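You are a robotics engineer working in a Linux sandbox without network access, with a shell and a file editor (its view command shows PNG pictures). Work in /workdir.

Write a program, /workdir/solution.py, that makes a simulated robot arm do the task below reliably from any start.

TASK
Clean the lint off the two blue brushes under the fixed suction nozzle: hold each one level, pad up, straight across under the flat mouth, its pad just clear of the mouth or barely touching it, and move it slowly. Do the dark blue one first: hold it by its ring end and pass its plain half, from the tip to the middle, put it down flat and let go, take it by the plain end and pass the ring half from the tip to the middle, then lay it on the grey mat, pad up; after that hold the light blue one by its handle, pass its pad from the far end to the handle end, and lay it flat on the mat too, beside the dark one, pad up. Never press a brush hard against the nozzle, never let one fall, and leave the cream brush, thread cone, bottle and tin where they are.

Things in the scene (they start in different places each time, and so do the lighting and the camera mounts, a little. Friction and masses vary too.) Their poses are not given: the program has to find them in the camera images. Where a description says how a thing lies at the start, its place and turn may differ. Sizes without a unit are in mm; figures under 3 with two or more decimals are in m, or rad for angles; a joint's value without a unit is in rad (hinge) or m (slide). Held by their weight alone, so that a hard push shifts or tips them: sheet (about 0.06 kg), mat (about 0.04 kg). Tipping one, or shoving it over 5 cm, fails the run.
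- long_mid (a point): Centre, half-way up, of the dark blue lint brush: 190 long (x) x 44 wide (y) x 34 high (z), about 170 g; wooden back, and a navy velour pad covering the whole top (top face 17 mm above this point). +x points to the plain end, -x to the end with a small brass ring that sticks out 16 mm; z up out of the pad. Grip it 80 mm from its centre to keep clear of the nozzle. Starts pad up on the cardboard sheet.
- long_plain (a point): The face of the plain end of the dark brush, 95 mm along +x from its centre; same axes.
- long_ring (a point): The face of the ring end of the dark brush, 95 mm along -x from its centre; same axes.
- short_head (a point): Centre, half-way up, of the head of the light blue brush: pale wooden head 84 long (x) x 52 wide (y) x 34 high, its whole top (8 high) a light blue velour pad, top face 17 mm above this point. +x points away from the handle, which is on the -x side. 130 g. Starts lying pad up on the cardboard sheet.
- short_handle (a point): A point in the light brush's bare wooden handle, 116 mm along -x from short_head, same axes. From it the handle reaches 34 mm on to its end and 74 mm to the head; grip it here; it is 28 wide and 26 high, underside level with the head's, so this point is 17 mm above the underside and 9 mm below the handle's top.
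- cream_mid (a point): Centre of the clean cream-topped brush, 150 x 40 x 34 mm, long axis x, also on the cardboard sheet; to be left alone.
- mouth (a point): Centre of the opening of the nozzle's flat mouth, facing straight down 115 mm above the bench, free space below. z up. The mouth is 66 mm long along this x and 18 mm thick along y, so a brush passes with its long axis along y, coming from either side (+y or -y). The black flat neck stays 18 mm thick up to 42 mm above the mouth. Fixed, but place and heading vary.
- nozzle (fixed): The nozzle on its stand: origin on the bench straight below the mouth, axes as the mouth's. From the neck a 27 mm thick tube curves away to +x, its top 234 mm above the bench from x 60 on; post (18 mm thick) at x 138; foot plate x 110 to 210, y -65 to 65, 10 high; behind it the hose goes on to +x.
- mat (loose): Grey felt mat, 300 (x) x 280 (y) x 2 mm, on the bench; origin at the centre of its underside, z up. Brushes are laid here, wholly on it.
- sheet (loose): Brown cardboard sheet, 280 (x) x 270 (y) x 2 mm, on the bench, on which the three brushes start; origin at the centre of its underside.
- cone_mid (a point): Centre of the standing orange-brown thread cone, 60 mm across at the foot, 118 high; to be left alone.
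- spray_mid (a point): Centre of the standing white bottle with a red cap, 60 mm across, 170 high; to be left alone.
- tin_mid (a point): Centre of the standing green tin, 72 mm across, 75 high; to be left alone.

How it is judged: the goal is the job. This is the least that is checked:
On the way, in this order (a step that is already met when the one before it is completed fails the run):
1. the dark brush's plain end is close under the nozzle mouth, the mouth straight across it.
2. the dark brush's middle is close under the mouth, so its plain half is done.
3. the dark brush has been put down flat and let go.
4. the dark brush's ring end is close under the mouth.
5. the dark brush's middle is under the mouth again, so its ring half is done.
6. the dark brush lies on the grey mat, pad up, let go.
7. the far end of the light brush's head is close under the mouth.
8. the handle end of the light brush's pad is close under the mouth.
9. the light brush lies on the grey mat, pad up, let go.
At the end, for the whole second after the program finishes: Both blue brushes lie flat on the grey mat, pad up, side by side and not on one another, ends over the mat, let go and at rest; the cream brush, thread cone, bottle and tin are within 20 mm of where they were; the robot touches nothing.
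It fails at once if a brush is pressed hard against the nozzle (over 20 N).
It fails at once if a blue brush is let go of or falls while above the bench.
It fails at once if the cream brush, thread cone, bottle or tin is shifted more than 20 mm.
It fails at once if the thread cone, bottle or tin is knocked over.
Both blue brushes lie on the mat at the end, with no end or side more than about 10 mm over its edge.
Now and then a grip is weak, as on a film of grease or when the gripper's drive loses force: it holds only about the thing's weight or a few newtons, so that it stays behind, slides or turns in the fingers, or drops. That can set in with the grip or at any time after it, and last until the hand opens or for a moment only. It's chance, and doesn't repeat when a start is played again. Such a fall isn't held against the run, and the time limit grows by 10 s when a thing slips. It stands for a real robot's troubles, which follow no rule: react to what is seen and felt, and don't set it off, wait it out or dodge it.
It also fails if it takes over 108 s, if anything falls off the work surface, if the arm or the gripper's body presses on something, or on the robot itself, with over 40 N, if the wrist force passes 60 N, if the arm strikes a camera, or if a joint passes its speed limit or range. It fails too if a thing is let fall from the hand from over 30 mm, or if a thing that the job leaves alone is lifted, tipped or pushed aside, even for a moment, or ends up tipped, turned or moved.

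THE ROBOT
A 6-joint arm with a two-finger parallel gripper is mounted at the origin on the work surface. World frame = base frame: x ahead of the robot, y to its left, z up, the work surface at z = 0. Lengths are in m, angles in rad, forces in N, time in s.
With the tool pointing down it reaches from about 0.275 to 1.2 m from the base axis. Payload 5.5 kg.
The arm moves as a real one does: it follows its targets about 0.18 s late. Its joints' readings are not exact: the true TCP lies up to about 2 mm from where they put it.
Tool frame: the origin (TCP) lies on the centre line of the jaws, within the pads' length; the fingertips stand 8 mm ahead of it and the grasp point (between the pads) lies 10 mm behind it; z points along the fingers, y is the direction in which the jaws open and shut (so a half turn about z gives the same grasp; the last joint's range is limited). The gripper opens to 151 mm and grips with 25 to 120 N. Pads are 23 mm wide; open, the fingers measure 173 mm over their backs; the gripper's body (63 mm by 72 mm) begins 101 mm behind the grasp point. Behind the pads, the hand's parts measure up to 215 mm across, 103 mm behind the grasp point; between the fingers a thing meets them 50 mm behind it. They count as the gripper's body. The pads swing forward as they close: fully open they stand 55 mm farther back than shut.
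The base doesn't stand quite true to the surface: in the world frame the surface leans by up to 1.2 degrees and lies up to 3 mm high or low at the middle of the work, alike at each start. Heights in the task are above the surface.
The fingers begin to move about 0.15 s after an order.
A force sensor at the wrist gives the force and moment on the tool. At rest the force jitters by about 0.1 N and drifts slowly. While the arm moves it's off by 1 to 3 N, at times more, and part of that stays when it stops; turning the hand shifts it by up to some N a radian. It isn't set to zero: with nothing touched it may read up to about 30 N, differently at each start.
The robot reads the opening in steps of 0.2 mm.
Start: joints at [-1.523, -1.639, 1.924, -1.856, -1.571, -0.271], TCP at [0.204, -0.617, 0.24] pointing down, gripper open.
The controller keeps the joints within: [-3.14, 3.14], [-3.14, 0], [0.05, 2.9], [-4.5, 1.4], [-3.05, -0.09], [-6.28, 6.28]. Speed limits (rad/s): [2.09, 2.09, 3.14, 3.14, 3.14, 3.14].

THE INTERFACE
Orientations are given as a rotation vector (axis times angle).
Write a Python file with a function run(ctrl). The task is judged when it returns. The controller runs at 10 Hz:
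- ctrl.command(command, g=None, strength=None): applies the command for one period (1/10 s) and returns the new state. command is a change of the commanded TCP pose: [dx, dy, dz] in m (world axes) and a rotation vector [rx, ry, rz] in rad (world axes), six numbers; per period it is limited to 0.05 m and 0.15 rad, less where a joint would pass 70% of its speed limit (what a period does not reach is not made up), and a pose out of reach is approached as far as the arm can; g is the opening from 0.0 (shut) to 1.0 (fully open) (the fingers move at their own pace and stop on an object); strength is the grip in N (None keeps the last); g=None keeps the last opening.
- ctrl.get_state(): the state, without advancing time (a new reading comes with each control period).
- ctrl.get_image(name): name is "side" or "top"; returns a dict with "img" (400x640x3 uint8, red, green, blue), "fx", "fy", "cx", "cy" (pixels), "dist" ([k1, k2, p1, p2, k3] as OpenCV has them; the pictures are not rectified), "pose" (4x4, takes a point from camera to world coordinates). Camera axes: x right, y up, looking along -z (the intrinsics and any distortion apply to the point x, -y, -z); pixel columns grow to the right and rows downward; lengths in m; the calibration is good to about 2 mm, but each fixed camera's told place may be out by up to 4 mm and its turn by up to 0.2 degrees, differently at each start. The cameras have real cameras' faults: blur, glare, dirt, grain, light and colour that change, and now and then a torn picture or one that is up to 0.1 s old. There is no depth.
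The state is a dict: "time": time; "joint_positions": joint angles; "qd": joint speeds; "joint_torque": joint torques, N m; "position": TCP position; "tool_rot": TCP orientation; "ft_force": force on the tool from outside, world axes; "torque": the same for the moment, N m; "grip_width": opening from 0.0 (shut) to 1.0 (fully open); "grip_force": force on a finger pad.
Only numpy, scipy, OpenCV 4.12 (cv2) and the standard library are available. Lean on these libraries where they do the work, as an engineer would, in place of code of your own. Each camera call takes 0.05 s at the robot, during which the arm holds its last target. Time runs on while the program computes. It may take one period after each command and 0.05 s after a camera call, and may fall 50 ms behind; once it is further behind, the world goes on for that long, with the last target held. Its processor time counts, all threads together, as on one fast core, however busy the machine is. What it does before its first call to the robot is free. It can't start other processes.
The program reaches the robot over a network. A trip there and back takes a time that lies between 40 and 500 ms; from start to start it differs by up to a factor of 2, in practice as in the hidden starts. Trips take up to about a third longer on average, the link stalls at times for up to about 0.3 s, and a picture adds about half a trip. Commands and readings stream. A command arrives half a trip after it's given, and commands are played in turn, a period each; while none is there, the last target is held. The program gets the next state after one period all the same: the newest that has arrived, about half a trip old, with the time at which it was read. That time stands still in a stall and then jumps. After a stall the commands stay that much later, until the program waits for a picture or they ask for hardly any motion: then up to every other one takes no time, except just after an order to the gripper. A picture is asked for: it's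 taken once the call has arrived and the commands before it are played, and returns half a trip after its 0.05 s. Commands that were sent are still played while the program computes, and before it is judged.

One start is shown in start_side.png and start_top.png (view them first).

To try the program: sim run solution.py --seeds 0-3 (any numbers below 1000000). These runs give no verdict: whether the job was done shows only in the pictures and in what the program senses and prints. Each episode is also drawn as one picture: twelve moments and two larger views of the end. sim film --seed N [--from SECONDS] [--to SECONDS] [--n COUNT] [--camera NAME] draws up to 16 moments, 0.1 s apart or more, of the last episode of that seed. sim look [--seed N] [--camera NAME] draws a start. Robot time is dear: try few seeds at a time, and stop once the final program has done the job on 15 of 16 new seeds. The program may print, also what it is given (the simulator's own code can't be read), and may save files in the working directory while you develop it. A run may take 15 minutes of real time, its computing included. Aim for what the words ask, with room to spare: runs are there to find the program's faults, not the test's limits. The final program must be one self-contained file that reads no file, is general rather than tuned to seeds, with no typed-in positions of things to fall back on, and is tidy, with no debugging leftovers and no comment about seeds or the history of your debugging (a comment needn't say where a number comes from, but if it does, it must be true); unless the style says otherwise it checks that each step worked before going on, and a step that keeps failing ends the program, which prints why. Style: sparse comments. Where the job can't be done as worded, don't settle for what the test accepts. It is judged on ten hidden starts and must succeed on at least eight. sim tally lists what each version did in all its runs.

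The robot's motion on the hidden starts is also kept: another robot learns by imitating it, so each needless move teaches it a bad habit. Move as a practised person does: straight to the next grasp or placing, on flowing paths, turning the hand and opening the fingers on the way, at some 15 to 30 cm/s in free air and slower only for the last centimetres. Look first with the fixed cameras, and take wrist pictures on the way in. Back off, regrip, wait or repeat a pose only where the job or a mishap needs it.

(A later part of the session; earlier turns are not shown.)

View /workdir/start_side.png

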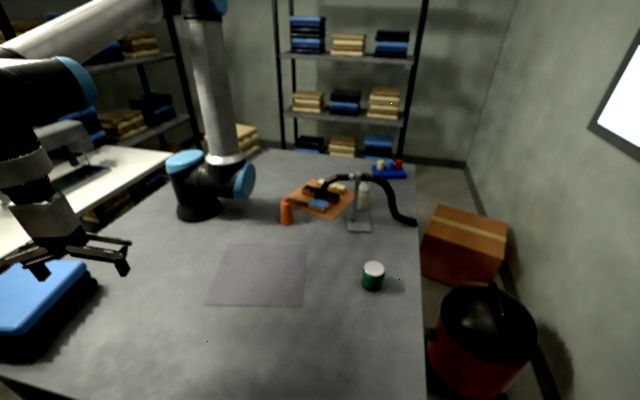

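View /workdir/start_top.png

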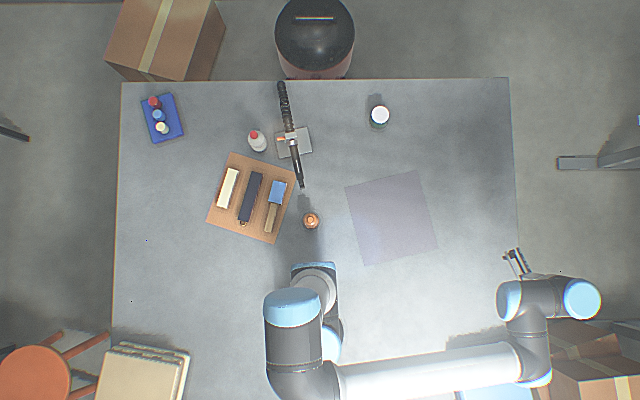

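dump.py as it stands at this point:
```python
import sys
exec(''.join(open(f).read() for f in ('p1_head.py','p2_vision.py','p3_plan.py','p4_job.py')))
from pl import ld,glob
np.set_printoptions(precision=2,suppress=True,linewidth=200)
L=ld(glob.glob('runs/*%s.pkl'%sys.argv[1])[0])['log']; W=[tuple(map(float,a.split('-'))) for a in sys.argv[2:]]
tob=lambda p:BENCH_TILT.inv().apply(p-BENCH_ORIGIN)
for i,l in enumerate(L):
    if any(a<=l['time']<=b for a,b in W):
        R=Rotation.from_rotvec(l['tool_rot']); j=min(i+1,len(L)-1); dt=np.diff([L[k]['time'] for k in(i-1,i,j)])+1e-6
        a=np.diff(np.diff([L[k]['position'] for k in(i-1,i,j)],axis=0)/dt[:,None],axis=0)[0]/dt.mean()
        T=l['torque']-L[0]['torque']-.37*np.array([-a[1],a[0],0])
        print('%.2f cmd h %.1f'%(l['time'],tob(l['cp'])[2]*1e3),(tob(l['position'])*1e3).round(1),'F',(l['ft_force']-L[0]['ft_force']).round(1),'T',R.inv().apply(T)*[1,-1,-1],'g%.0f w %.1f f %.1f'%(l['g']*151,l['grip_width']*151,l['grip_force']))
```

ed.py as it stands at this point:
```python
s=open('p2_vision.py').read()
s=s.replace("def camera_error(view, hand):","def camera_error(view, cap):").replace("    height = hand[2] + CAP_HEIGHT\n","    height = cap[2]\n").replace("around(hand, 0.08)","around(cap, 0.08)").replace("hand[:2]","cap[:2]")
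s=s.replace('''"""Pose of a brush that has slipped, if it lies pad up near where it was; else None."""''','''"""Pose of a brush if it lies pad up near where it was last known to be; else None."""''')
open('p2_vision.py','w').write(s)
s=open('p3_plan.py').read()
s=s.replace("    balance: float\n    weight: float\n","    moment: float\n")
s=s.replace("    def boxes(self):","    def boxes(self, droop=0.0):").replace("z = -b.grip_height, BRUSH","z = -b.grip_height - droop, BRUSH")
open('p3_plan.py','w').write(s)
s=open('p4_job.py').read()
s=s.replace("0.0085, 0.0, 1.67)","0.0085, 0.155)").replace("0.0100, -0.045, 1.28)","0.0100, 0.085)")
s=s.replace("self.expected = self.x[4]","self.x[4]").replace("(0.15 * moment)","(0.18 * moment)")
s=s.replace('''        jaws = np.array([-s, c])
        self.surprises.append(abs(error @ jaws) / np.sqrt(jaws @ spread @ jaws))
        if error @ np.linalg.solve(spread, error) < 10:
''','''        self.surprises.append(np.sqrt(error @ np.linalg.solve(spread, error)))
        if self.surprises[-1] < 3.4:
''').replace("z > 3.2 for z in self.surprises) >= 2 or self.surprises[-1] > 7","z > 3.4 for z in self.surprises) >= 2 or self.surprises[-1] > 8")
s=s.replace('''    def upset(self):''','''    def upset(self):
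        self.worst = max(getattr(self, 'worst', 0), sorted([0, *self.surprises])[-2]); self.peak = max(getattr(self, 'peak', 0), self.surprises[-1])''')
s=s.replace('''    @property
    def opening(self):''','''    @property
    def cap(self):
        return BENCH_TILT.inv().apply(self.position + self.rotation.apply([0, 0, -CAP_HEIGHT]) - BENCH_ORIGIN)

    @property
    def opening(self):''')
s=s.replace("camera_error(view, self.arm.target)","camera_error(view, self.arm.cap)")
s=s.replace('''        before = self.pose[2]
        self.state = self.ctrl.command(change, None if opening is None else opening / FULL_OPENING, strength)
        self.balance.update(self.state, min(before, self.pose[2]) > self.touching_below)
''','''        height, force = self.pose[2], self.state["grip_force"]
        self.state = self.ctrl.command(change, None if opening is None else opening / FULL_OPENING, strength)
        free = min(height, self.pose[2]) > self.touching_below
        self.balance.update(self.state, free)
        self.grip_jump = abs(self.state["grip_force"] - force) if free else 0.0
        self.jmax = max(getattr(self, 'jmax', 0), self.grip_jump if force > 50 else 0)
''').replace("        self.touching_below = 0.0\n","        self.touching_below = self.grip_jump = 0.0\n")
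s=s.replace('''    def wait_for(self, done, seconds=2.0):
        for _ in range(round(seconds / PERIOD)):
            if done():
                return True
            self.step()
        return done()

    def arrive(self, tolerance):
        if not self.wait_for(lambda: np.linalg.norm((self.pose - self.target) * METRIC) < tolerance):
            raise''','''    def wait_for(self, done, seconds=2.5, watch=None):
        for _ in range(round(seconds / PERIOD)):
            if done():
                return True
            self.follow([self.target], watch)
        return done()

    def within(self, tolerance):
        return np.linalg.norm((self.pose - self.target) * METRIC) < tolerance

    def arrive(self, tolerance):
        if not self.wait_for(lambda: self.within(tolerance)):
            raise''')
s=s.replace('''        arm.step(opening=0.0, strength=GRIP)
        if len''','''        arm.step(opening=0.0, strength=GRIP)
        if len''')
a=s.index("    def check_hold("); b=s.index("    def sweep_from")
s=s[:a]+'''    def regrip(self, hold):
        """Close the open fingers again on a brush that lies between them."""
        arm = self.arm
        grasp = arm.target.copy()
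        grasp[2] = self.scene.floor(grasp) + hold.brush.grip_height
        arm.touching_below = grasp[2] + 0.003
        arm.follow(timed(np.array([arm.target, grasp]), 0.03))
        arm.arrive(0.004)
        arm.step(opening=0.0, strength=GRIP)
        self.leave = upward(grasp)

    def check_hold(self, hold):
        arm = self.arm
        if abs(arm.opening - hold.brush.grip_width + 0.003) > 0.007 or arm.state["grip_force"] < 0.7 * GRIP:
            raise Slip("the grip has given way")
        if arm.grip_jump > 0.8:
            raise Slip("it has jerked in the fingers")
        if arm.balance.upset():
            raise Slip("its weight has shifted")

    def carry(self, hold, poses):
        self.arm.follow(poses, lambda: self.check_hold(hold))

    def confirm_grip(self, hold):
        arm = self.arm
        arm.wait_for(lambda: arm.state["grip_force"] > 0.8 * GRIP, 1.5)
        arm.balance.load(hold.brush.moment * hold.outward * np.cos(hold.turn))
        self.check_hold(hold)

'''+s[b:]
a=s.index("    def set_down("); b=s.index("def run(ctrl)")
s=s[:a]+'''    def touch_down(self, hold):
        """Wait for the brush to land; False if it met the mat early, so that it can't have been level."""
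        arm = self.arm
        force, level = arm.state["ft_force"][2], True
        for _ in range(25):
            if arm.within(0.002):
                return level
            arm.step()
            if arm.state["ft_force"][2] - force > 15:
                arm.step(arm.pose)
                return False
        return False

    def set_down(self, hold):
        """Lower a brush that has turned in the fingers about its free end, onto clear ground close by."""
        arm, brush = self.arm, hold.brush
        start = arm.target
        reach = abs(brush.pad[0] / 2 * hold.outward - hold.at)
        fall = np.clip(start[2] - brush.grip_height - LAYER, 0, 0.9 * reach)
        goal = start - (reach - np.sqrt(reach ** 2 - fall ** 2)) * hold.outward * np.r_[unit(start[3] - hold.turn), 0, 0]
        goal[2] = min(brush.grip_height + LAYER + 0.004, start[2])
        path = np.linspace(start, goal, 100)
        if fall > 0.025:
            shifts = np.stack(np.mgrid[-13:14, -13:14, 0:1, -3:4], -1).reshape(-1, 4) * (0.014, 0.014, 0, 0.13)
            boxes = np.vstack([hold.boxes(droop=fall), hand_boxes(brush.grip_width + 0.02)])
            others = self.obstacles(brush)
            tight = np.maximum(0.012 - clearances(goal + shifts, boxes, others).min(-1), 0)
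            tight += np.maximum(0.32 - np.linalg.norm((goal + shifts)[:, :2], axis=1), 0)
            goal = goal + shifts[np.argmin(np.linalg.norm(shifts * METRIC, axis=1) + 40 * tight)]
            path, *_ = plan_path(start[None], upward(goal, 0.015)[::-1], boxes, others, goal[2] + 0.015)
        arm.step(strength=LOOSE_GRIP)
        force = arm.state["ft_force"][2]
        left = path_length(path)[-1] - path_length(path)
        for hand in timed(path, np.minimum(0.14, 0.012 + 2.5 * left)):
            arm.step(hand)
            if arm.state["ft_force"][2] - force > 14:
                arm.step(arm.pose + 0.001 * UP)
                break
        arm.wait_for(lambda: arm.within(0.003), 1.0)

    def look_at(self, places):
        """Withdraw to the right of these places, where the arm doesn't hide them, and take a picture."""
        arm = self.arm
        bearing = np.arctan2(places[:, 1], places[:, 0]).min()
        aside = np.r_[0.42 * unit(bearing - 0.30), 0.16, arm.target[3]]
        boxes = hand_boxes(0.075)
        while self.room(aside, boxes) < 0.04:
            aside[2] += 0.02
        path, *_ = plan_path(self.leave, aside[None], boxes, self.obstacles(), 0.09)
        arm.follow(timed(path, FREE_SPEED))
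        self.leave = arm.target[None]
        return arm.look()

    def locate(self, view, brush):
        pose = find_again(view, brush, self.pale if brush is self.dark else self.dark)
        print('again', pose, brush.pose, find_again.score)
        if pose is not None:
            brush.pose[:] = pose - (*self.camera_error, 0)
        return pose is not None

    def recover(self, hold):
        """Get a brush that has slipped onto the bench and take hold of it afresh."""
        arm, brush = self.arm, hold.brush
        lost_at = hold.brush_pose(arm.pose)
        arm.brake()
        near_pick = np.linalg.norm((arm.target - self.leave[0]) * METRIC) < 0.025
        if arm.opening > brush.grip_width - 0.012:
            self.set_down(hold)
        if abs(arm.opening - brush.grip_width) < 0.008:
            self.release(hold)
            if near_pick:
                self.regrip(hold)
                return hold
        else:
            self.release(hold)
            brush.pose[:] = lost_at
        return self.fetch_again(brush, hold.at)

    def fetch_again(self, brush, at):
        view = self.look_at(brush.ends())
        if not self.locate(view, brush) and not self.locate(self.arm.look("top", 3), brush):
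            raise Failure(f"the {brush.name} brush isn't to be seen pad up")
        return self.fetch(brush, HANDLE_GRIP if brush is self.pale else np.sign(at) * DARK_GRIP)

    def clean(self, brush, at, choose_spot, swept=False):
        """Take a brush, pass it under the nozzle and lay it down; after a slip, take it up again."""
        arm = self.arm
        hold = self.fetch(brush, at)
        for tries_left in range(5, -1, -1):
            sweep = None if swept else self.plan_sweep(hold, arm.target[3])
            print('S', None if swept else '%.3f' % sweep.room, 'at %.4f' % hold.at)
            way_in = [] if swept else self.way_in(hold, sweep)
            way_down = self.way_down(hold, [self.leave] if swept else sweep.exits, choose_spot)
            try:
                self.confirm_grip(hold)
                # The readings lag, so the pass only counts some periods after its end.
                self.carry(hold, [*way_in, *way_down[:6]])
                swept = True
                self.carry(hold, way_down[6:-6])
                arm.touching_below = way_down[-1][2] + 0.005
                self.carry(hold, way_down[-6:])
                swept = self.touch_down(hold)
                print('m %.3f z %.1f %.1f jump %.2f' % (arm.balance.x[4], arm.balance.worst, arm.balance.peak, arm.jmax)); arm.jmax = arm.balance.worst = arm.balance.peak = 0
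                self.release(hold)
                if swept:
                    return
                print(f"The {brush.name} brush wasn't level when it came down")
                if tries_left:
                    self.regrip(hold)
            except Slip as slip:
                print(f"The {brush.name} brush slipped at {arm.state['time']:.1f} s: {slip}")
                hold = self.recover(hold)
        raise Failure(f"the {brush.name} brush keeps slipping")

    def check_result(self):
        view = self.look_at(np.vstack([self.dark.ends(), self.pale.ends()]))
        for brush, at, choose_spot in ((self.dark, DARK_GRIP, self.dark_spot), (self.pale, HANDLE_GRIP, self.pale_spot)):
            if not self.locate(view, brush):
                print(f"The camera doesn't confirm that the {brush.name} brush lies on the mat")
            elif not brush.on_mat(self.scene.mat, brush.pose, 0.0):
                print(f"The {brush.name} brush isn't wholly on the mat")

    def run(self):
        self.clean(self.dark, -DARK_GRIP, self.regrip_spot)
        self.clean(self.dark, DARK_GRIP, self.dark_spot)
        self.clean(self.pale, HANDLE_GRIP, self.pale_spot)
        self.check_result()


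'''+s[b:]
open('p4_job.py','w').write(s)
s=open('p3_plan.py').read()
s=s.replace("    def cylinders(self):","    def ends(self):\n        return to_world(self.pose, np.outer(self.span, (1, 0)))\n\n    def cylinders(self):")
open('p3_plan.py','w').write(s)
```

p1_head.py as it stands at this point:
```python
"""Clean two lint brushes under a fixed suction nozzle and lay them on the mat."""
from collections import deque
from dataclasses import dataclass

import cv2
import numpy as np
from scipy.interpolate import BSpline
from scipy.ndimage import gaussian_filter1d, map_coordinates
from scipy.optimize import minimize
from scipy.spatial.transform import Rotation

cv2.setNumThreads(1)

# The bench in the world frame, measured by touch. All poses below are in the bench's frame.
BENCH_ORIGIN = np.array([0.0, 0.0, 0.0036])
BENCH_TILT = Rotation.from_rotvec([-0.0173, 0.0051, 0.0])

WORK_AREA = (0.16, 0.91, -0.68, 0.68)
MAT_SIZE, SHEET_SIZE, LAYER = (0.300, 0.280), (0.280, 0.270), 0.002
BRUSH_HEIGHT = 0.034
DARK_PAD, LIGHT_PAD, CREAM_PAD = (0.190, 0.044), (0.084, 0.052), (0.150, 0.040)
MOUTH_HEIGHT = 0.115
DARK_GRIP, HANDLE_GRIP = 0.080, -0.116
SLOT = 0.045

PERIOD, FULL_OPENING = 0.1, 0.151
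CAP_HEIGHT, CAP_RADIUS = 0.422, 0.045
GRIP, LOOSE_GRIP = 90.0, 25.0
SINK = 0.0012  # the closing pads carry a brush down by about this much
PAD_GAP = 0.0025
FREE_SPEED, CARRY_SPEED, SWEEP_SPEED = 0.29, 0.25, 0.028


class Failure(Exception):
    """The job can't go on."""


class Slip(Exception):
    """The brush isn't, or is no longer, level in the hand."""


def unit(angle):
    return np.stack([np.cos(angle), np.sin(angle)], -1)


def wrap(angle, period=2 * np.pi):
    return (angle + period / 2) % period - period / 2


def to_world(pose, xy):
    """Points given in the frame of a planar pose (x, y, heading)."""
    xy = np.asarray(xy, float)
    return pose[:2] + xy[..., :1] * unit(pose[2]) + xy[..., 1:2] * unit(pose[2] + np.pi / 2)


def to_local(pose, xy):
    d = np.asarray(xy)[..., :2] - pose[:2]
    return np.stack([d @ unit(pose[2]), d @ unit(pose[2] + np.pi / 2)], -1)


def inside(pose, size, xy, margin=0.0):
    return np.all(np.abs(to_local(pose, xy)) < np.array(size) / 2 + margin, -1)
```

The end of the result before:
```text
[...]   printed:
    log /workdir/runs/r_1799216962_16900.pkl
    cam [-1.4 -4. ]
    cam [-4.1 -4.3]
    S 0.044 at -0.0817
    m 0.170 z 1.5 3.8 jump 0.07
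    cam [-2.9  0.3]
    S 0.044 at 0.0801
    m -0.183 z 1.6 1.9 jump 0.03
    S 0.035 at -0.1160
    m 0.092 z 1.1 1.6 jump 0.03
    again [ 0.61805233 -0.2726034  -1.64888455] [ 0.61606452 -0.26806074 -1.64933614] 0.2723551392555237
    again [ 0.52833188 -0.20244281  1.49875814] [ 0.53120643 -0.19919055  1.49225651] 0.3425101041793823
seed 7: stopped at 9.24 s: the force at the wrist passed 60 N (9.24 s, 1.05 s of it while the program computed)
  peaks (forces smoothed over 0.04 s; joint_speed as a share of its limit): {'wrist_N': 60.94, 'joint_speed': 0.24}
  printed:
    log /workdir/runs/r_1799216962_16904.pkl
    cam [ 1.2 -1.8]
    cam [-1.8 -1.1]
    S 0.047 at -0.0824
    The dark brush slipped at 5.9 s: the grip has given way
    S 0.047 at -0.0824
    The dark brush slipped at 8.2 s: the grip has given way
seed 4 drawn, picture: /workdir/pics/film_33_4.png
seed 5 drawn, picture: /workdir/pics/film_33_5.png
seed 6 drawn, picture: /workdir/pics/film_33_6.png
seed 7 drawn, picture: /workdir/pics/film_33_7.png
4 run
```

```bash
cd /workdir; python3 dump.py 16901 4.3-7; echo; python3 dump.py 16904 5-10
```

```text
4.31 cmd h 17.5 [ 418.5 -338.2   48.2] F [-0.7 -1.   0.9] T [-0.02 -0.15  0.84] g74 w 74.0 f 0.0
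4.41 cmd h 13.0 [ 420.1 -337.5   36. ] F [ 0.1 -0.7  0.3] T [-0.01 -0.15  0.84] g74 w 74.0 f 0.0
4.51 cmd h 10.9 [ 420.7 -337.2   25.8] F [-1.  -0.8 -0.4] T [-0.01 -0.15  0.84] g74 w 74.0 f 0.0
4.61 cmd h 10.5 [ 420.9 -337.    18.6] F [-0.3 -1.  -0.8] T [-0.02 -0.15  0.86] g74 w 74.0 f 0.0
4.71 cmd h 10.5 [ 421.  -337.    14.2] F [-0.5 -1.  -0.2] T [-0.01 -0.16  0.84] g0 w 74.0 f 0.0
5.14 cmd h 10.5 [ 421.6 -337.8   11.3] F [-2.5  1.5 14.4] T [1.   0.7  0.92] g0 w 40.7 f 91.3
5.24 cmd h 11.1 [ 421.6 -337.8   11.3] F [-2.7  1.7 16. ] T [1.13 0.75 0.93] g0 w 40.7 f 91.3
5.33 cmd h 14.3 [ 421.6 -337.8   11.2] F [ 0.8 -1.6  1.1] T [-0.08 -0.36  0.85] g0 w 41.5 f 72.8
5.44 cmd h 21.3 [ 421. -337.   11.] F [-0.6 -1.4 -1. ] T [-0.16 -0.18  0.83] g0 w 44.0 f 4.0
5.53 cmd h 24.9 [ 421.  -336.9   12.7] F [-0.3 -1.8 -1.3] T [-0.17 -0.17  0.82] g0 w 44.0 f 3.6
5.64 cmd h 26.3 [ 420.9 -336.7   17.2] F [-0.9 -1.5 -0.3] T [-0.15 -0.17  0.84] g0 w 44.0 f 3.1
5.74 cmd h 26.3 [ 421.  -336.5   21.4] F [-0.5 -1.1  0.1] T [-0.12 -0.16  0.82] g0 w 44.0 f 2.8
5.84 cmd h 25.8 [ 420.9 -336.4   24.2] F [-0.7 -1.2 -0.8] T [-0.   -0.03  0.85] g0 w 42.7 f 26.5
5.94 cmd h 23.6 [ 420.8 -336.1   25.4] F [-0.7 -0.9 -1.3] T [-0.01 -0.06  0.85] g0 w 42.7 f 26.5
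6.04 cmd h 20.8 [ 420.8 -336.1   25.7] F [-0.2 -1.3 -1.2] T [-0.01 -0.05  0.84] g0 w 42.7 f 26.5
6.14 cmd h 18.3 [ 420.7 -336.1   24.7] F [-0.5 -0.9 -1.1] T [-0.02 -0.05  0.85] g0 w 42.7 f 26.5
6.24 cmd h 16.5 [ 420.6 -336.1   22.8] F [-0.9 -1.1 -0.8] T [-0.07 -0.11  0.85] g0 w 42.7 f 26.6
6.34 cmd h 15.3 [ 421.4 -337.4   22. ] F [-14.1  17.3  61.9] T [7.1  5.6  1.19] g0 w 42.7 f 32.8

5.08 cmd h 10.5 [ 419.5 -207.9   21.2] F [-1.1  1.1  0.1] T [ 0.07  0.02 -0.04] g74 w 74.0 f 0.0
5.17 cmd h 10.5 [ 419.6 -207.8   15.7] F [-0.9 -0.1 -0.5] T [ 0.08  0.02 -0.04] g0 w 74.0 f 0.0
5.67 cmd h 10.5 [ 420.2 -208.4   11.3] F [-4.9  3.8 18.2] T [1.1  1.8  0.05] g0 w 41.0 f 91.2
5.77 cmd h 11.1 [ 420.2 -208.5   11.3] F [-5.1  3.8 18.8] T [1.18 1.93 0.05] g0 w 41.0 f 91.2
5.87 cmd h 14.2 [ 420.2 -208.3   11.1] F [-0.9  0.2 -0.9] T [ 0.03 -0.02 -0.06] g0 w 42.7 f 38.4
5.97 cmd h 15.8 [ 419.7 -207.9   10.7] F [-0.8  0.1 -0.2] T [-0.07 -0.09 -0.07] g0 w 44.0 f 5.7
6.07 cmd h 16.4 [ 419.6 -207.8   11.7] F [-1.3  0.2 -0.5] T [-0.08  0.02 -0.06] g0 w 44.0 f 5.3
6.17 cmd h 16.4 [ 419.7 -207.8   13.5] F [-1.   0.4 -0.4] T [-0.    0.03 -0.06] g0 w 44.0 f 5.0
6.24 cmd h 16.2 [ 419.7 -207.9   14.8] F [ 1.4 -0.9  1.2] T [-0.14 -0.68 -0.03] g0 w 43.0 f 27.0
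6.37 cmd h 15.4 [ 419.5 -207.6   15.7] F [-1.1  0.7 -1.9] T [ 0.09  0.2  -0.04] g0 w 43.0 f 26.9
6.46 cmd h 14.7 [ 419.6 -207.6   16. ] F [-1.3  0.4 -2.1] T [ 0.09  0.2  -0.05] g0 w 43.0 f 26.9
6.54 cmd h 14.5 [ 419.5 -207.6   15.9] F [-1.   0.5 -2.1] T [ 0.08  0.2  -0.04] g0 w 43.0 f 26.9
6.67 cmd h 14.5 [ 419.4 -207.6   15.3] F [-1.1  0.6 -1.2] T [ 0.08  0.17 -0.05] g74 w 43.0 f 26.9
6.76 cmd h 14.5 [ 419.5 -207.6   14.9] F [-1.1  0.4 -0.8] T [ 0.07  0.15 -0.05] g74 w 43.0 f 27.0
6.87 cmd h 14.5 [ 419.6 -207.8   14.7] F [-3.3  2.4  5.7] T [0.51 0.91 0.01] g74 w 43.0 f 27.7
6.96 cmd h 14.5 [ 419.6 -207.7   14.6] F [-1.1  0.3  0.3] T [ 0.08  0.04 -0.05] g74 w 56.1 f 0.0
7.06 cmd h 14.1 [ 419.5 -207.7   14.5] F [-1.   0.5  0.5] T [ 0.09  0.02 -0.04] g74 w 72.0 f 0.0
7.16 cmd h 12.5 [ 419.5 -207.7   14.5] F [-1.   0.6  0.2] T [ 0.08  0.02 -0.05] g74 w 74.0 f 0.0
7.27 cmd h 10.9 [ 419.6 -207.7   14.4] F [-1.   0.5  0.5] T [ 0.08  0.02 -0.05] g74 w 74.0 f 0.0
7.37 cmd h 10.5 [ 419.6 -207.8   13.9] F [-1.   0.8  0.3] T [ 0.08  0.02 -0.05] g74 w 74.0 f 0.0
7.47 cmd h 10.5 [ 419.6 -207.8   12.8] F [-0.8  0.4  0.1] T [ 0.08  0.02 -0.04] g0 w 74.0 f 0.0
7.60 cmd h 10.5 [ 419.6 -207.7   11.3] F [-1.   0.8  0.2] T [ 0.08  0.02 -0.04] g0 w 74.0 f 0.0
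7.70 cmd h 10.5 [ 419.5 -207.7   10.8] F [-1.   0.7  0.2] T [ 0.08  0.01 -0.05] g0 w 71.5 f 0.0
7.81 cmd h 10.5 [ 419.6 -207.7   10.6] F [-0.9  0.5  0. ] T [ 0.07 -0.   -0.04] g0 w 54.4 f 0.0
7.92 cmd h 10.5 [ 420.  -208.3   11.2] F [-1.9  1.9 13.7] T [0.7  0.73 0.01] g0 w 41.0 f 91.0
8.01 cmd h 11.1 [ 420.1 -208.4   11.2] F [-5.4  3.9 17.6] T [1.01 1.85 0.04] g0 w 41.0 f 91.2
8.11 cmd h 14.3 [ 420.1 -208.4   11.2] F [-2.7  2.1 12.1] T [ 0.45  0.75 -0.03] g0 w 40.7 f 93.5
8.22 cmd h 21.4 [ 419.6 -207.8   10.8] F [-1.1 -0.1 -0.8] T [-0.09 -0.06 -0.07] g0 w 44.0 f 5.6
8.31 cmd h 25.0 [ 419.5 -207.7   11.7] F [-1.3 -0.5 -0.9] T [-0.1   0.02 -0.08] g0 w 44.0 f 4.7
8.42 cmd h 26.4 [ 419.4 -207.5   15.4] F [-1.4  0.5 -0.7] T [-0.1   0.03 -0.07] g0 w 44.0 f 4.3
8.51 cmd h 26.4 [ 419.5 -207.3   19.7] F [-1.3  0.1  0.1] T [-0.1   0.04 -0.06] g0 w 44.0 f 3.8
8.61 cmd h 26.0 [ 419.5 -207.1   23.4] F [-0.8 -0.1 -1.5] T [ 0.   -0.   -0.07] g0 w 42.7 f 27.0
8.72 cmd h 24.2 [ 419.3 -206.7   25.2] F [-1.1  0.4 -2.2] T [ 0.07  0.19 -0.05] g0 w 42.7 f 27.0
8.82 cmd h 21.6 [ 419.3 -206.7   25.8] F [-1.   0.4 -2.1] T [ 0.08  0.2  -0.04] g0 w 42.7 f 27.0
8.90 cmd h 19.3 [ 419.2 -206.6   25.5] F [-1.1  0.4 -2.2] T [ 0.08  0.2  -0.05] g0 w 42.7 f 27.0
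8.99 cmd h 17.5 [ 419.1 -206.6   24.4] F [-1.   0.8 -2.1] T [ 0.07  0.18 -0.04] g0 w 42.7 f 27.0
9.12 cmd h 16.1 [ 419.2 -206.9   22.3] F [-11.2  10.2  36.8] T [2.7  4.76 0.08] g0 w 42.7 f 30.8
```

```bash
cd /workdir; cat > hook2.py <<'E'
def _run2(self):
    arm=self.arm
    for brush,at in ((self.dark,-.08),(self.pale,-.116)):
        hold=self.fetch(brush,at); g=arm.target.copy()
        for off in (0.0003,0.0007,0.0012):
            arm.wait_for(lambda:False,1.0); print(brush.name,'grip %.1f w %.1f'%(arm.state['grip_force'],arm.opening*1e3))
            arm.follow(timed(np.array([g,g+.02*UP]),.05)); arm.wait_for(lambda:False,.4); f0=arm.state['ft_force'].copy()
            arm.step(opening=brush.grip_width-off); o=[]
            for i in range(9): arm.step(); o.append(round(arm.state['grip_force'],1))
            print(' off',off,o,'w %.1f'%(arm.opening*1e3)); o=[]
            for h in timed(np.array([g+.02*UP,g-.002*UP]),.012):
                arm.step(h); o.append(round(float((arm.state['ft_force']-f0)[2])))
            for i in range(5): arm.step(); o.append(round(float((arm.state['ft_force']-f0)[2])))
            print(' F',o,round(arm.state['grip_force'],1))
            self.release(hold)
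            if off<.001: self.regrip(hold)
Job.run=_run2
E
cat p1_head.py p2_vision.py p3_plan.py p4_job.py hook2.py harness.py > ex2.py; sim run ex2.py --seeds 5,8 | grep -v route
```

```text
seed 5: ran (48.38 s, 0.97 s of it while the program computed)
  peaks (forces smoothed over 0.04 s; joint_speed as a share of its limit): {'wrist_N': 48.02, 'joint_speed': 0.18}
  printed:
    log /workdir/runs/r_1799217106_19729.pkl
    cam [-2.2  2.1]
    cam [-1.9  5.5]
    dark grip 91.3 w 40.7
     off 0.0003 [92.6, 16.7, 11.0, 10.9, 10.9, 10.9, 10.9, 10.9, 10.9] w 43.7
     F [0, 0, 0, 0, 0, 0, 0, 0, 1, 0, 1, 1, 0, 0, 0, 1, 1, 0, 0, 0, 0, 1, 24, 26, 28, 25, 29, 29] 13.2
    dark grip 92.1 w 40.7
     off 0.0007 [92.7, 28.3, 18.9, 18.9, 18.9, 18.9, 18.9, 18.9, 18.9] w 43.5
     F [0, 0, 0, 0, 0, 0, 0, 0, 0, 0, 0, 1, 0, 0, 0, 0, 0, 0, 1, 0, 1, 1, 0, 23, 35, 39, 44, 45] 23.0
    dark grip 91.7 w 40.7
     off 0.0012 [92.7, 38.3, 31.2, 31.2, 31.2, 31.2, 31.2, 31.2, 31.2] w 43.0
     F [0, 0, 0, 0, 0, 0, 0, 1, 0, 0, 1, 0, 0, 0, 0, 1, 0, 0, 0, 0, 0, 4, 27, 37, 41, 42, 43, 44] 35.0
    cam [-2.4  4.9]
    light grip 90.6 w 24.1
     off 0.0003 [91.3, 24.6, 6.9, 6.9, 6.9, 6.9, 6.9, 6.9, 6.9] w 27.8
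     F [1, 1, 1, 1, 2, 2, 1, 1, 2, 2, 2, 2, 2, 1, 2, 2, 1, 2, 2, 2, 1, 16, 18, 19, 19, 19, 21, 22] 9.5
    light grip 91.1 w 23.8
     off 0.0007 [91.6, 91.6, 16.3, 15.1, 15.1, 15.1, 15.1, 15.1, 15.1] w 27.3
     F [0, 0, 0, 0, 0, 0, 0, 0, 0, 0, 0, 0, 0, 0, 0, 0, 0, 0, 0, 0, 0, 0, 0, 1, 25, 40, 39, 41] 19.8
    light grip 91.1 w 23.8
     off 0.0012 [91.6, 77.2, 25.2, 25.2, 25.2, 25.2, 25.2, 25.2, 25.2] w 27.1
     F [0, 0, 0, 0, 0, 0, 0, 0, 0, 0, 0, 0, 0, 0, 0, 0, -1, 0, 0, 0, 0, 1, 26, 39, 45, 46, 46, 47] 30.6
seed 8: stopped at 49.21 s: the force at the wrist passed 60 N (49.21 s, 0.91 s of it while the program computed)
  peaks (forces smoothed over 0.04 s; joint_speed as a share of its limit): {'wrist_N': 60.41, 'joint_speed': 0.42}
  printed:
    log /workdir/runs/r_1799217106_19732.pkl
    cam [-1.9 -2.3]
    cam [-0.2 -5.3]
    dark grip 38.3 w 42.7
     off 0.0003 [96.0, 96.0, 8.7, 8.6, 8.6, 8.6, 8.6, 8.6, 8.6] w 43.7
     F [0, 0, 0, 0, 0, 0, 0, 0, 0, 0, 0, 0, 1, 2, 1, 2, 2, 2, 2, 2, 2, 1, 21, 22, 22, 23, 24, 24] 11.2
    dark grip 91.2 w 40.7
     off 0.0007 [92.7, 92.7, 19.6, 18.9, 18.9, 18.9, 18.9, 18.9, 18.9] w 43.5
     F [0, 0, 0, 0, 0, 0, 0, 0, 0, 0, 0, 0, 0, 0, 0, 0, 0, 0, 1, 0, 1, 0, 21, 34, 45, 48, 52, 50] 23.4
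    dark grip 90.8 w 41.0
     off 0.0012 [92.7, 92.7, 31.4, 31.1, 31.1, 31.1, 31.1, 31.1, 31.1] w 43.0
     F [0, 0, 0, 0, 0, 0, 0, 0, 0, 0, 0, 0, 0, 1, 0, 0, 0, 1, 0, 0, 0, 0, 0, 23, 37, 46, 49, 50] 35.6
    cam [-0.3 -4.8]
    light grip 90.7 w 24.1
     off 0.0003 [91.7, 91.7, 7.1, 6.9, 6.9, 6.9, 6.9, 6.9, 6.9] w 27.8
     F [1, 1, 1, 1, 2, 2, 2, 2, 2, 2, 2, 2, 2, 2, 2, 2, 2, 2, 2, 2, 2, 2, 19, 20, 20, 20, 23, 23] 9.5
    light grip 90.6 w 24.1
     off 0.0007 [91.7, 91.7, 15.4, 15.1, 15.1, 15.1, 15.1, 15.1, 15.1] w 27.3
     F [0, 0, 0, 0, 0, 0, 0, 0, 0, 0, 0, 0, 0, 0, 0, 0, 0, 0, 0, 0, 0, 0, 18, 40, 41, 44, 44, 46] 20.3
    light grip 90.5 w 24.1
     off 0.0012 [91.7, 91.7, 26.7, 25.1, 25.1, 25.1, 25.1, 25.1, 25.1] w 27.1
seed 5 drawn, picture: /workdir/pics/film_35_5.png
seed 8 drawn, picture: /workdir/pics/film_35_8.png
2 run
```

```bash
cd /workdir; cat > ed.py <<'E'
s=open('p4_job.py').read()
a=s.index("        arm.step(strength=LOOSE_GRIP)"); b=s.index("    def look_at")
s=s[:a]+'''        left = path_length(path)[-1] - path_length(path)
        poses = timed(path, np.minimum(0.14, 0.025 + 2.5 * left))
        # It may have sunk in the fingers: near the bench they pinch so lightly that it can slide back.
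        low = np.argmax(poses[:, 2] < goal[2] + 0.045)
        arm.follow(poses, openings={low: brush.grip_width - 0.0002})
        arm.arrive(0.006)

'''+s[b:]
s=s.replace("goal[2] = min(brush.grip_height + LAYER + 0.004, start[2])","goal[2] = min(brush.grip_height + LAYER + 0.002, start[2])")
s=s.replace("        if arm.opening > brush.grip_width - 0.012:\n            self.set_down(hold)\n        if abs(arm.opening - brush.grip_width) < 0.008:\n","        if arm.opening > brush.grip_width - 0.012:\n            self.set_down(hold)\n            near_pick = near_pick\n")
a=s.index("        near_pick = np"); b=s.index("    def fetch_again")
s=s[:a]+'''        away = arm.target - self.leave[0]
        just_lifted = np.linalg.norm(away[:2]) < 0.015 and away[2] < 0.04
        if arm.opening > brush.grip_width - 0.012:
            self.set_down(hold, self.leave[0] if just_lifted else None)
            self.release(hold)
            if just_lifted:
                self.regrip(hold)
                return hold
        else:
            arm.balance.load(0.0)
            brush.pose[:] = lost_at
            self.leave = upward(arm.target, 0.03)
        return self.fetch_again(brush, hold.at)

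'''+s[b:]
a=s.index("    def set_down("); b=s.index("        left = path_length")
s=s[:a]+'''    def way_to_ground(self, hold):
        """Path that lowers a drooping brush about its free end, onto clear ground close by."""
        brush, start = hold.brush, self.arm.target
        reach = abs(brush.pad[0] / 2 * hold.outward - hold.at)
        fall = np.clip(start[2] - brush.grip_height - LAYER, 0, 0.9 * reach)
        goal = start - (reach - np.sqrt(reach ** 2 - fall ** 2)) * hold.outward * np.r_[unit(start[3] - hold.turn), 0, 0]
        goal[2] = brush.grip_height + LAYER + 0.002
        if fall < 0.025:
            return np.linspace(start, goal, 100)
        shifts = np.stack(np.mgrid[-13:14, -13:14, 0:1, -3:4], -1).reshape(-1, 4) * (0.014, 0.014, 0, 0.13)
        boxes = np.vstack([hold.boxes(droop=fall), hand_boxes(brush.grip_width + 0.02)])
        others = self.obstacles(brush)
        tight = np.maximum(0.012 - clearances(goal + shifts, boxes, others).min(-1), 0)
        tight += np.maximum(0.32 - np.linalg.norm((goal + shifts)[:, :2], axis=1), 0)
        goal = goal + shifts[np.argmin(np.linalg.norm(shifts * METRIC, axis=1) + 40 * tight)]
        return plan_path(start[None], upward(goal, 0.015)[::-1], boxes, others, goal[2] + 0.015)[0]

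    def set_down(self, hold, path):
        arm, brush, goal = self.arm, hold.brush, path[-1]
'''+s[b:]
s=s.replace("self.set_down(hold, self.leave[0] if just_lifted else None)","back = np.linspace(arm.target, self.leave[0] + 0.001 * UP, 100)\n            self.set_down(hold, back if just_lifted else self.way_to_ground(hold))")
s=s.replace("        arm.follow(timed(np.array([arm.target, grasp]), 0.03))\n        arm.arrive(0.004)\n        arm.step(opening=0.0, strength=GRIP)\n","        arm.step(grasp, 0.0, GRIP)\n")
open('p4_job.py','w').write(s)
s=open('p1_head.py').read().replace("GRIP, LOOSE_GRIP = 90.0, 25.0","GRIP = 90.0")
open('p1_head.py','w').write(s)
E
python3 ed.py; cat > hook3.py <<'E'
_carry=Job.carry
def _c(self,hold,poses):
    if len(poses)>60 and not isinstance(poses,np.ndarray):
        _carry(self,hold,poses[:-6]); self.arm.wait_for(lambda:False,.3); self.arm.look(); self.arm.ctrl.imgs[-1][2]['meta']=(hold.brush.name,hold.brush_pose(self.arm.target),self.scene.nozzle.copy(),self.camera_error.copy()); poses=poses[-6:]
    _carry(self,hold,poses)
Job.carry=_c
E
cat p1_head.py p2_vision.py p3_plan.py p4_job.py hook3.py harness.py > dev.py; sim run dev.py --seeds 5,7,9,11,15,30 | grep -v 'route 0.0[0-9]*$'
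```

```text
seed 5: ran (51.38 s, 1.23 s of it while the program computed)
  peaks (forces smoothed over 0.04 s; joint_speed as a share of its limit): {'wrist_N': 24.14, 'joint_speed': 0.35}
  printed:
    log /workdir/runs/r_1799217234_21049.pkl
    cam [-2.2  2.1]
    cam [-1.9  5.5]
    S 0.046 at -0.0798
    m 0.110 z 2.1 2.3 jump 0.03
    cam [-2.7 -0.2]
    S 0.046 at 0.0802
    m -0.111 z 1.6 2.0 jump 0.03
    S 0.037 at -0.1160
    m 0.105 z 1.7 1.9 jump 0.01
    again [0.48272249 0.3448843  1.31403663] [0.48326424 0.34510718 1.30899694] 0.24429725110530853
    again [ 0.55325989  0.26068374 -1.84850924] [ 0.55415078  0.26192607 -1.83259571] 0.18894504010677338
seed 7: ran (62.79 s, 1.48 s of it while the program computed)
  peaks (forces smoothed over 0.04 s; joint_speed as a share of its limit): {'wrist_N': 23.6, 'joint_speed': 0.37}
  printed:
    log /workdir/runs/r_1799217234_21052.pkl
    cam [ 1.2 -1.8]
    cam [-1.8 -1.1]
    S 0.047 at -0.0823
    The dark brush slipped at 7.8 s: it has jerked in the fingers
    again [ 0.42803927  0.1639337  -1.20604789] [ 0.43115533  0.1626573  -1.1951274 ] 0.4326244592666626
    cam [-3.2 -4.2]
    S 0.047 at -0.0791
    m 0.178 z 1.9 6.6 jump 89.58
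    S 0.044 at 0.0800
    m -0.162 z 1.5 1.7 jump 0.01
    S 0.034 at -0.1160
    m 0.082 z 1.7 5.0 jump 0.03
    again [0.52225904 0.31957526 1.7541756 ] [0.52497761 0.3164682  1.7540559 ] 0.4258778989315033
    again [ 0.44300765  0.2352269  -1.42236137] [ 0.44778327  0.2391052  -1.38753676] 0.33048805594444275
seed 9: ran (72.28 s, 1.38 s of it while the program computed)
  peaks (forces smoothed over 0.04 s; joint_speed as a share of its limit): {'wrist_N': 24.82, 'joint_speed': 0.38}
  printed:
    log /workdir/runs/r_1799217234_21056.pkl
    cam [4.5 2.1]
    cam None
    S 0.072 at -0.0800
    m 0.112 z 1.4 2.3 jump 0.01
    cam [3.2 0.3]
    S 0.072 at 0.0783
    The dark brush slipped at 22.4 s: the grip has given way
    again [0.47891102 0.21588753 1.13916734] [0.47399673 0.21541404 1.15109984] 0.2718692421913147
    cam None
    S 0.072 at 0.0800
    m -0.116 z 1.3 1.4 jump 73.48
    cam [2.9 4.7]
    S 0.068 at -0.1159
    The light brush slipped at 43.8 s: the grip has given way
    S 0.068 at -0.1159
    The light brush slipped at 47.8 s: it has jerked in the fingers
    again [ 0.36451105  0.05590404 -0.98656621] [ 0.35955455  0.05487686 -0.96433094] 0.15777720510959625
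    S 0.068 at -0.1160
    m 0.083 z 1.5 3.4 jump 63.28
    again [0.38402236 0.20489967 1.79764168] [0.38028792 0.2028742  1.80641578] 0.3028185963630676
    again [ 0.48551528  0.16766638 -1.34667729] [ 0.48200299  0.16534819 -1.33517688] 0.17637485265731812
seed 11: ran (73.44 s, 1.54 s of it while the program computed)
  peaks (forces smoothed over 0.04 s; joint_speed as a share of its limit): {'wrist_N': 22.08, 'joint_speed': 0.42}
  printed:
    log /workdir/runs/r_1799217234_21054.pkl
    cam [-4.6 -3.1]
    cam None
    S 0.034 at -0.0800
    The dark brush slipped at 9.6 s: it has jerked in the fingers
    again [ 0.28837167 -0.08425858  1.34857414] [ 0.29179982 -0.08637328  1.36250354] 0.21761643886566162
    cam None
    S 0.034 at -0.0800
    m 0.166 z 1.2 2.1 jump 86.53
    cam [-5.6  1.7]
    S 0.034 at 0.0785
    The dark brush slipped at 34.5 s: it has jerked in the fingers
    again [ 0.49115632 -0.10235277 -1.32640152] [ 0.49753177 -0.1070181  -1.32185342] 0.3217557370662689
    cam None
    S 0.034 at 0.0800
    m -0.181 z 1.5 2.1 jump 73.45
    cam [-7.5 -2.7]
    S 0.035 at -0.1165
    m 0.093 z 0.8 1.8 jump 0.05
    again [ 0.45367665 -0.34386182 -1.78372886] [ 0.45831794 -0.34065878 -1.78023584] 0.30878767371177673
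    again [ 0.37348306 -0.25772106  1.40096508] [ 0.38224138 -0.26274942  1.36135682] 0.1727239489555359
seed 15: ran (54.07 s, 1.05 s of it while the program computed)
  peaks (forces smoothed over 0.04 s; joint_speed as a share of its limit): {'wrist_N': 27.59, 'joint_speed': 0.42}
  printed:
    log /workdir/runs/r_1799217313_23006.pkl
    cam [0.6 1.3]
    cam [-2.6 -0.3]
    S 0.005 at -0.0819
    m 0.113 z 1.2 2.2 jump 0.04
    cam [-2.   3.4]
    S 0.005 at 0.0798
    m -0.098 z 1.0 2.2 jump 0.01
    S 0.005 at -0.1160
    m 0.102 z 1.2 1.6 jump 0.02
    again [ 0.40406039 -0.1819249  -1.65133836] [ 0.40706358 -0.18330512 -1.64933614] 0.25933000445365906
    again [ 0.50021925 -0.12366536  1.50117852] [ 0.5016506  -0.12855757  1.49225651] 0.3115776777267456
seed 30: ran (79.68 s, 1.86 s of it while the program computed)
  peaks (forces smoothed over 0.04 s; joint_speed as a share of its limit): {'wrist_N': 28.11, 'joint_speed': 0.43}
  printed:
    log /workdir/runs/r_1799217332_23604.pkl
    cam [-1.4 -0.4]
    cam [-5.3 -3.8]
    S 0.005 at -0.0831
    The dark brush slipped at 8.3 s: its weight has shifted
    again [ 0.55210294  0.24564188 -0.22289852] [ 0.55904626  0.24860814 -0.23180421] 0.6148574948310852
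    cam [-5.2 -4.1]
    S 0.005 at -0.0802
    The dark brush slipped at 16.2 s: the grip has given way
    S 0.005 at -0.0802
    The dark brush slipped at 18.7 s: its weight has shifted
    again [ 0.56592467  0.2438405  -0.38702181] [ 0.56579513  0.24820284 -0.34869595] 0.6260220408439636
    S 0.005 at -0.0800
    m 0.182 z 6.2 6.2 jump 83.04
    S 0.005 at 0.0800
    route -0.000
    m -0.096 z 1.0 1.6 jump 0.04
    S 0.005 at -0.1160
    m 0.128 z 1.5 2.8 jump 0.03
    again [ 0.50634751 -0.35992351  1.35718614] [ 0.50991181 -0.35754149  1.36135682] 0.32409727573394775
    again [ 0.40564188 -0.40458657 -1.76287064] [ 0.408988   -0.39947459 -1.78023584] 0.30065086483955383
seed 5 drawn, picture: /workdir/pics/film_41_5.png
seed 7 drawn, picture: /workdir/pics/film_41_7.png
seed 9 drawn, picture: /workdir/pics/film_41_9.png
seed 11 drawn, picture: /workdir/pics/film_41_11.png
seed 15 drawn, picture: /workdir/pics/film_41_15.png
seed 30 drawn, picture: /workdir/pics/film_41_30.png
6 run
```

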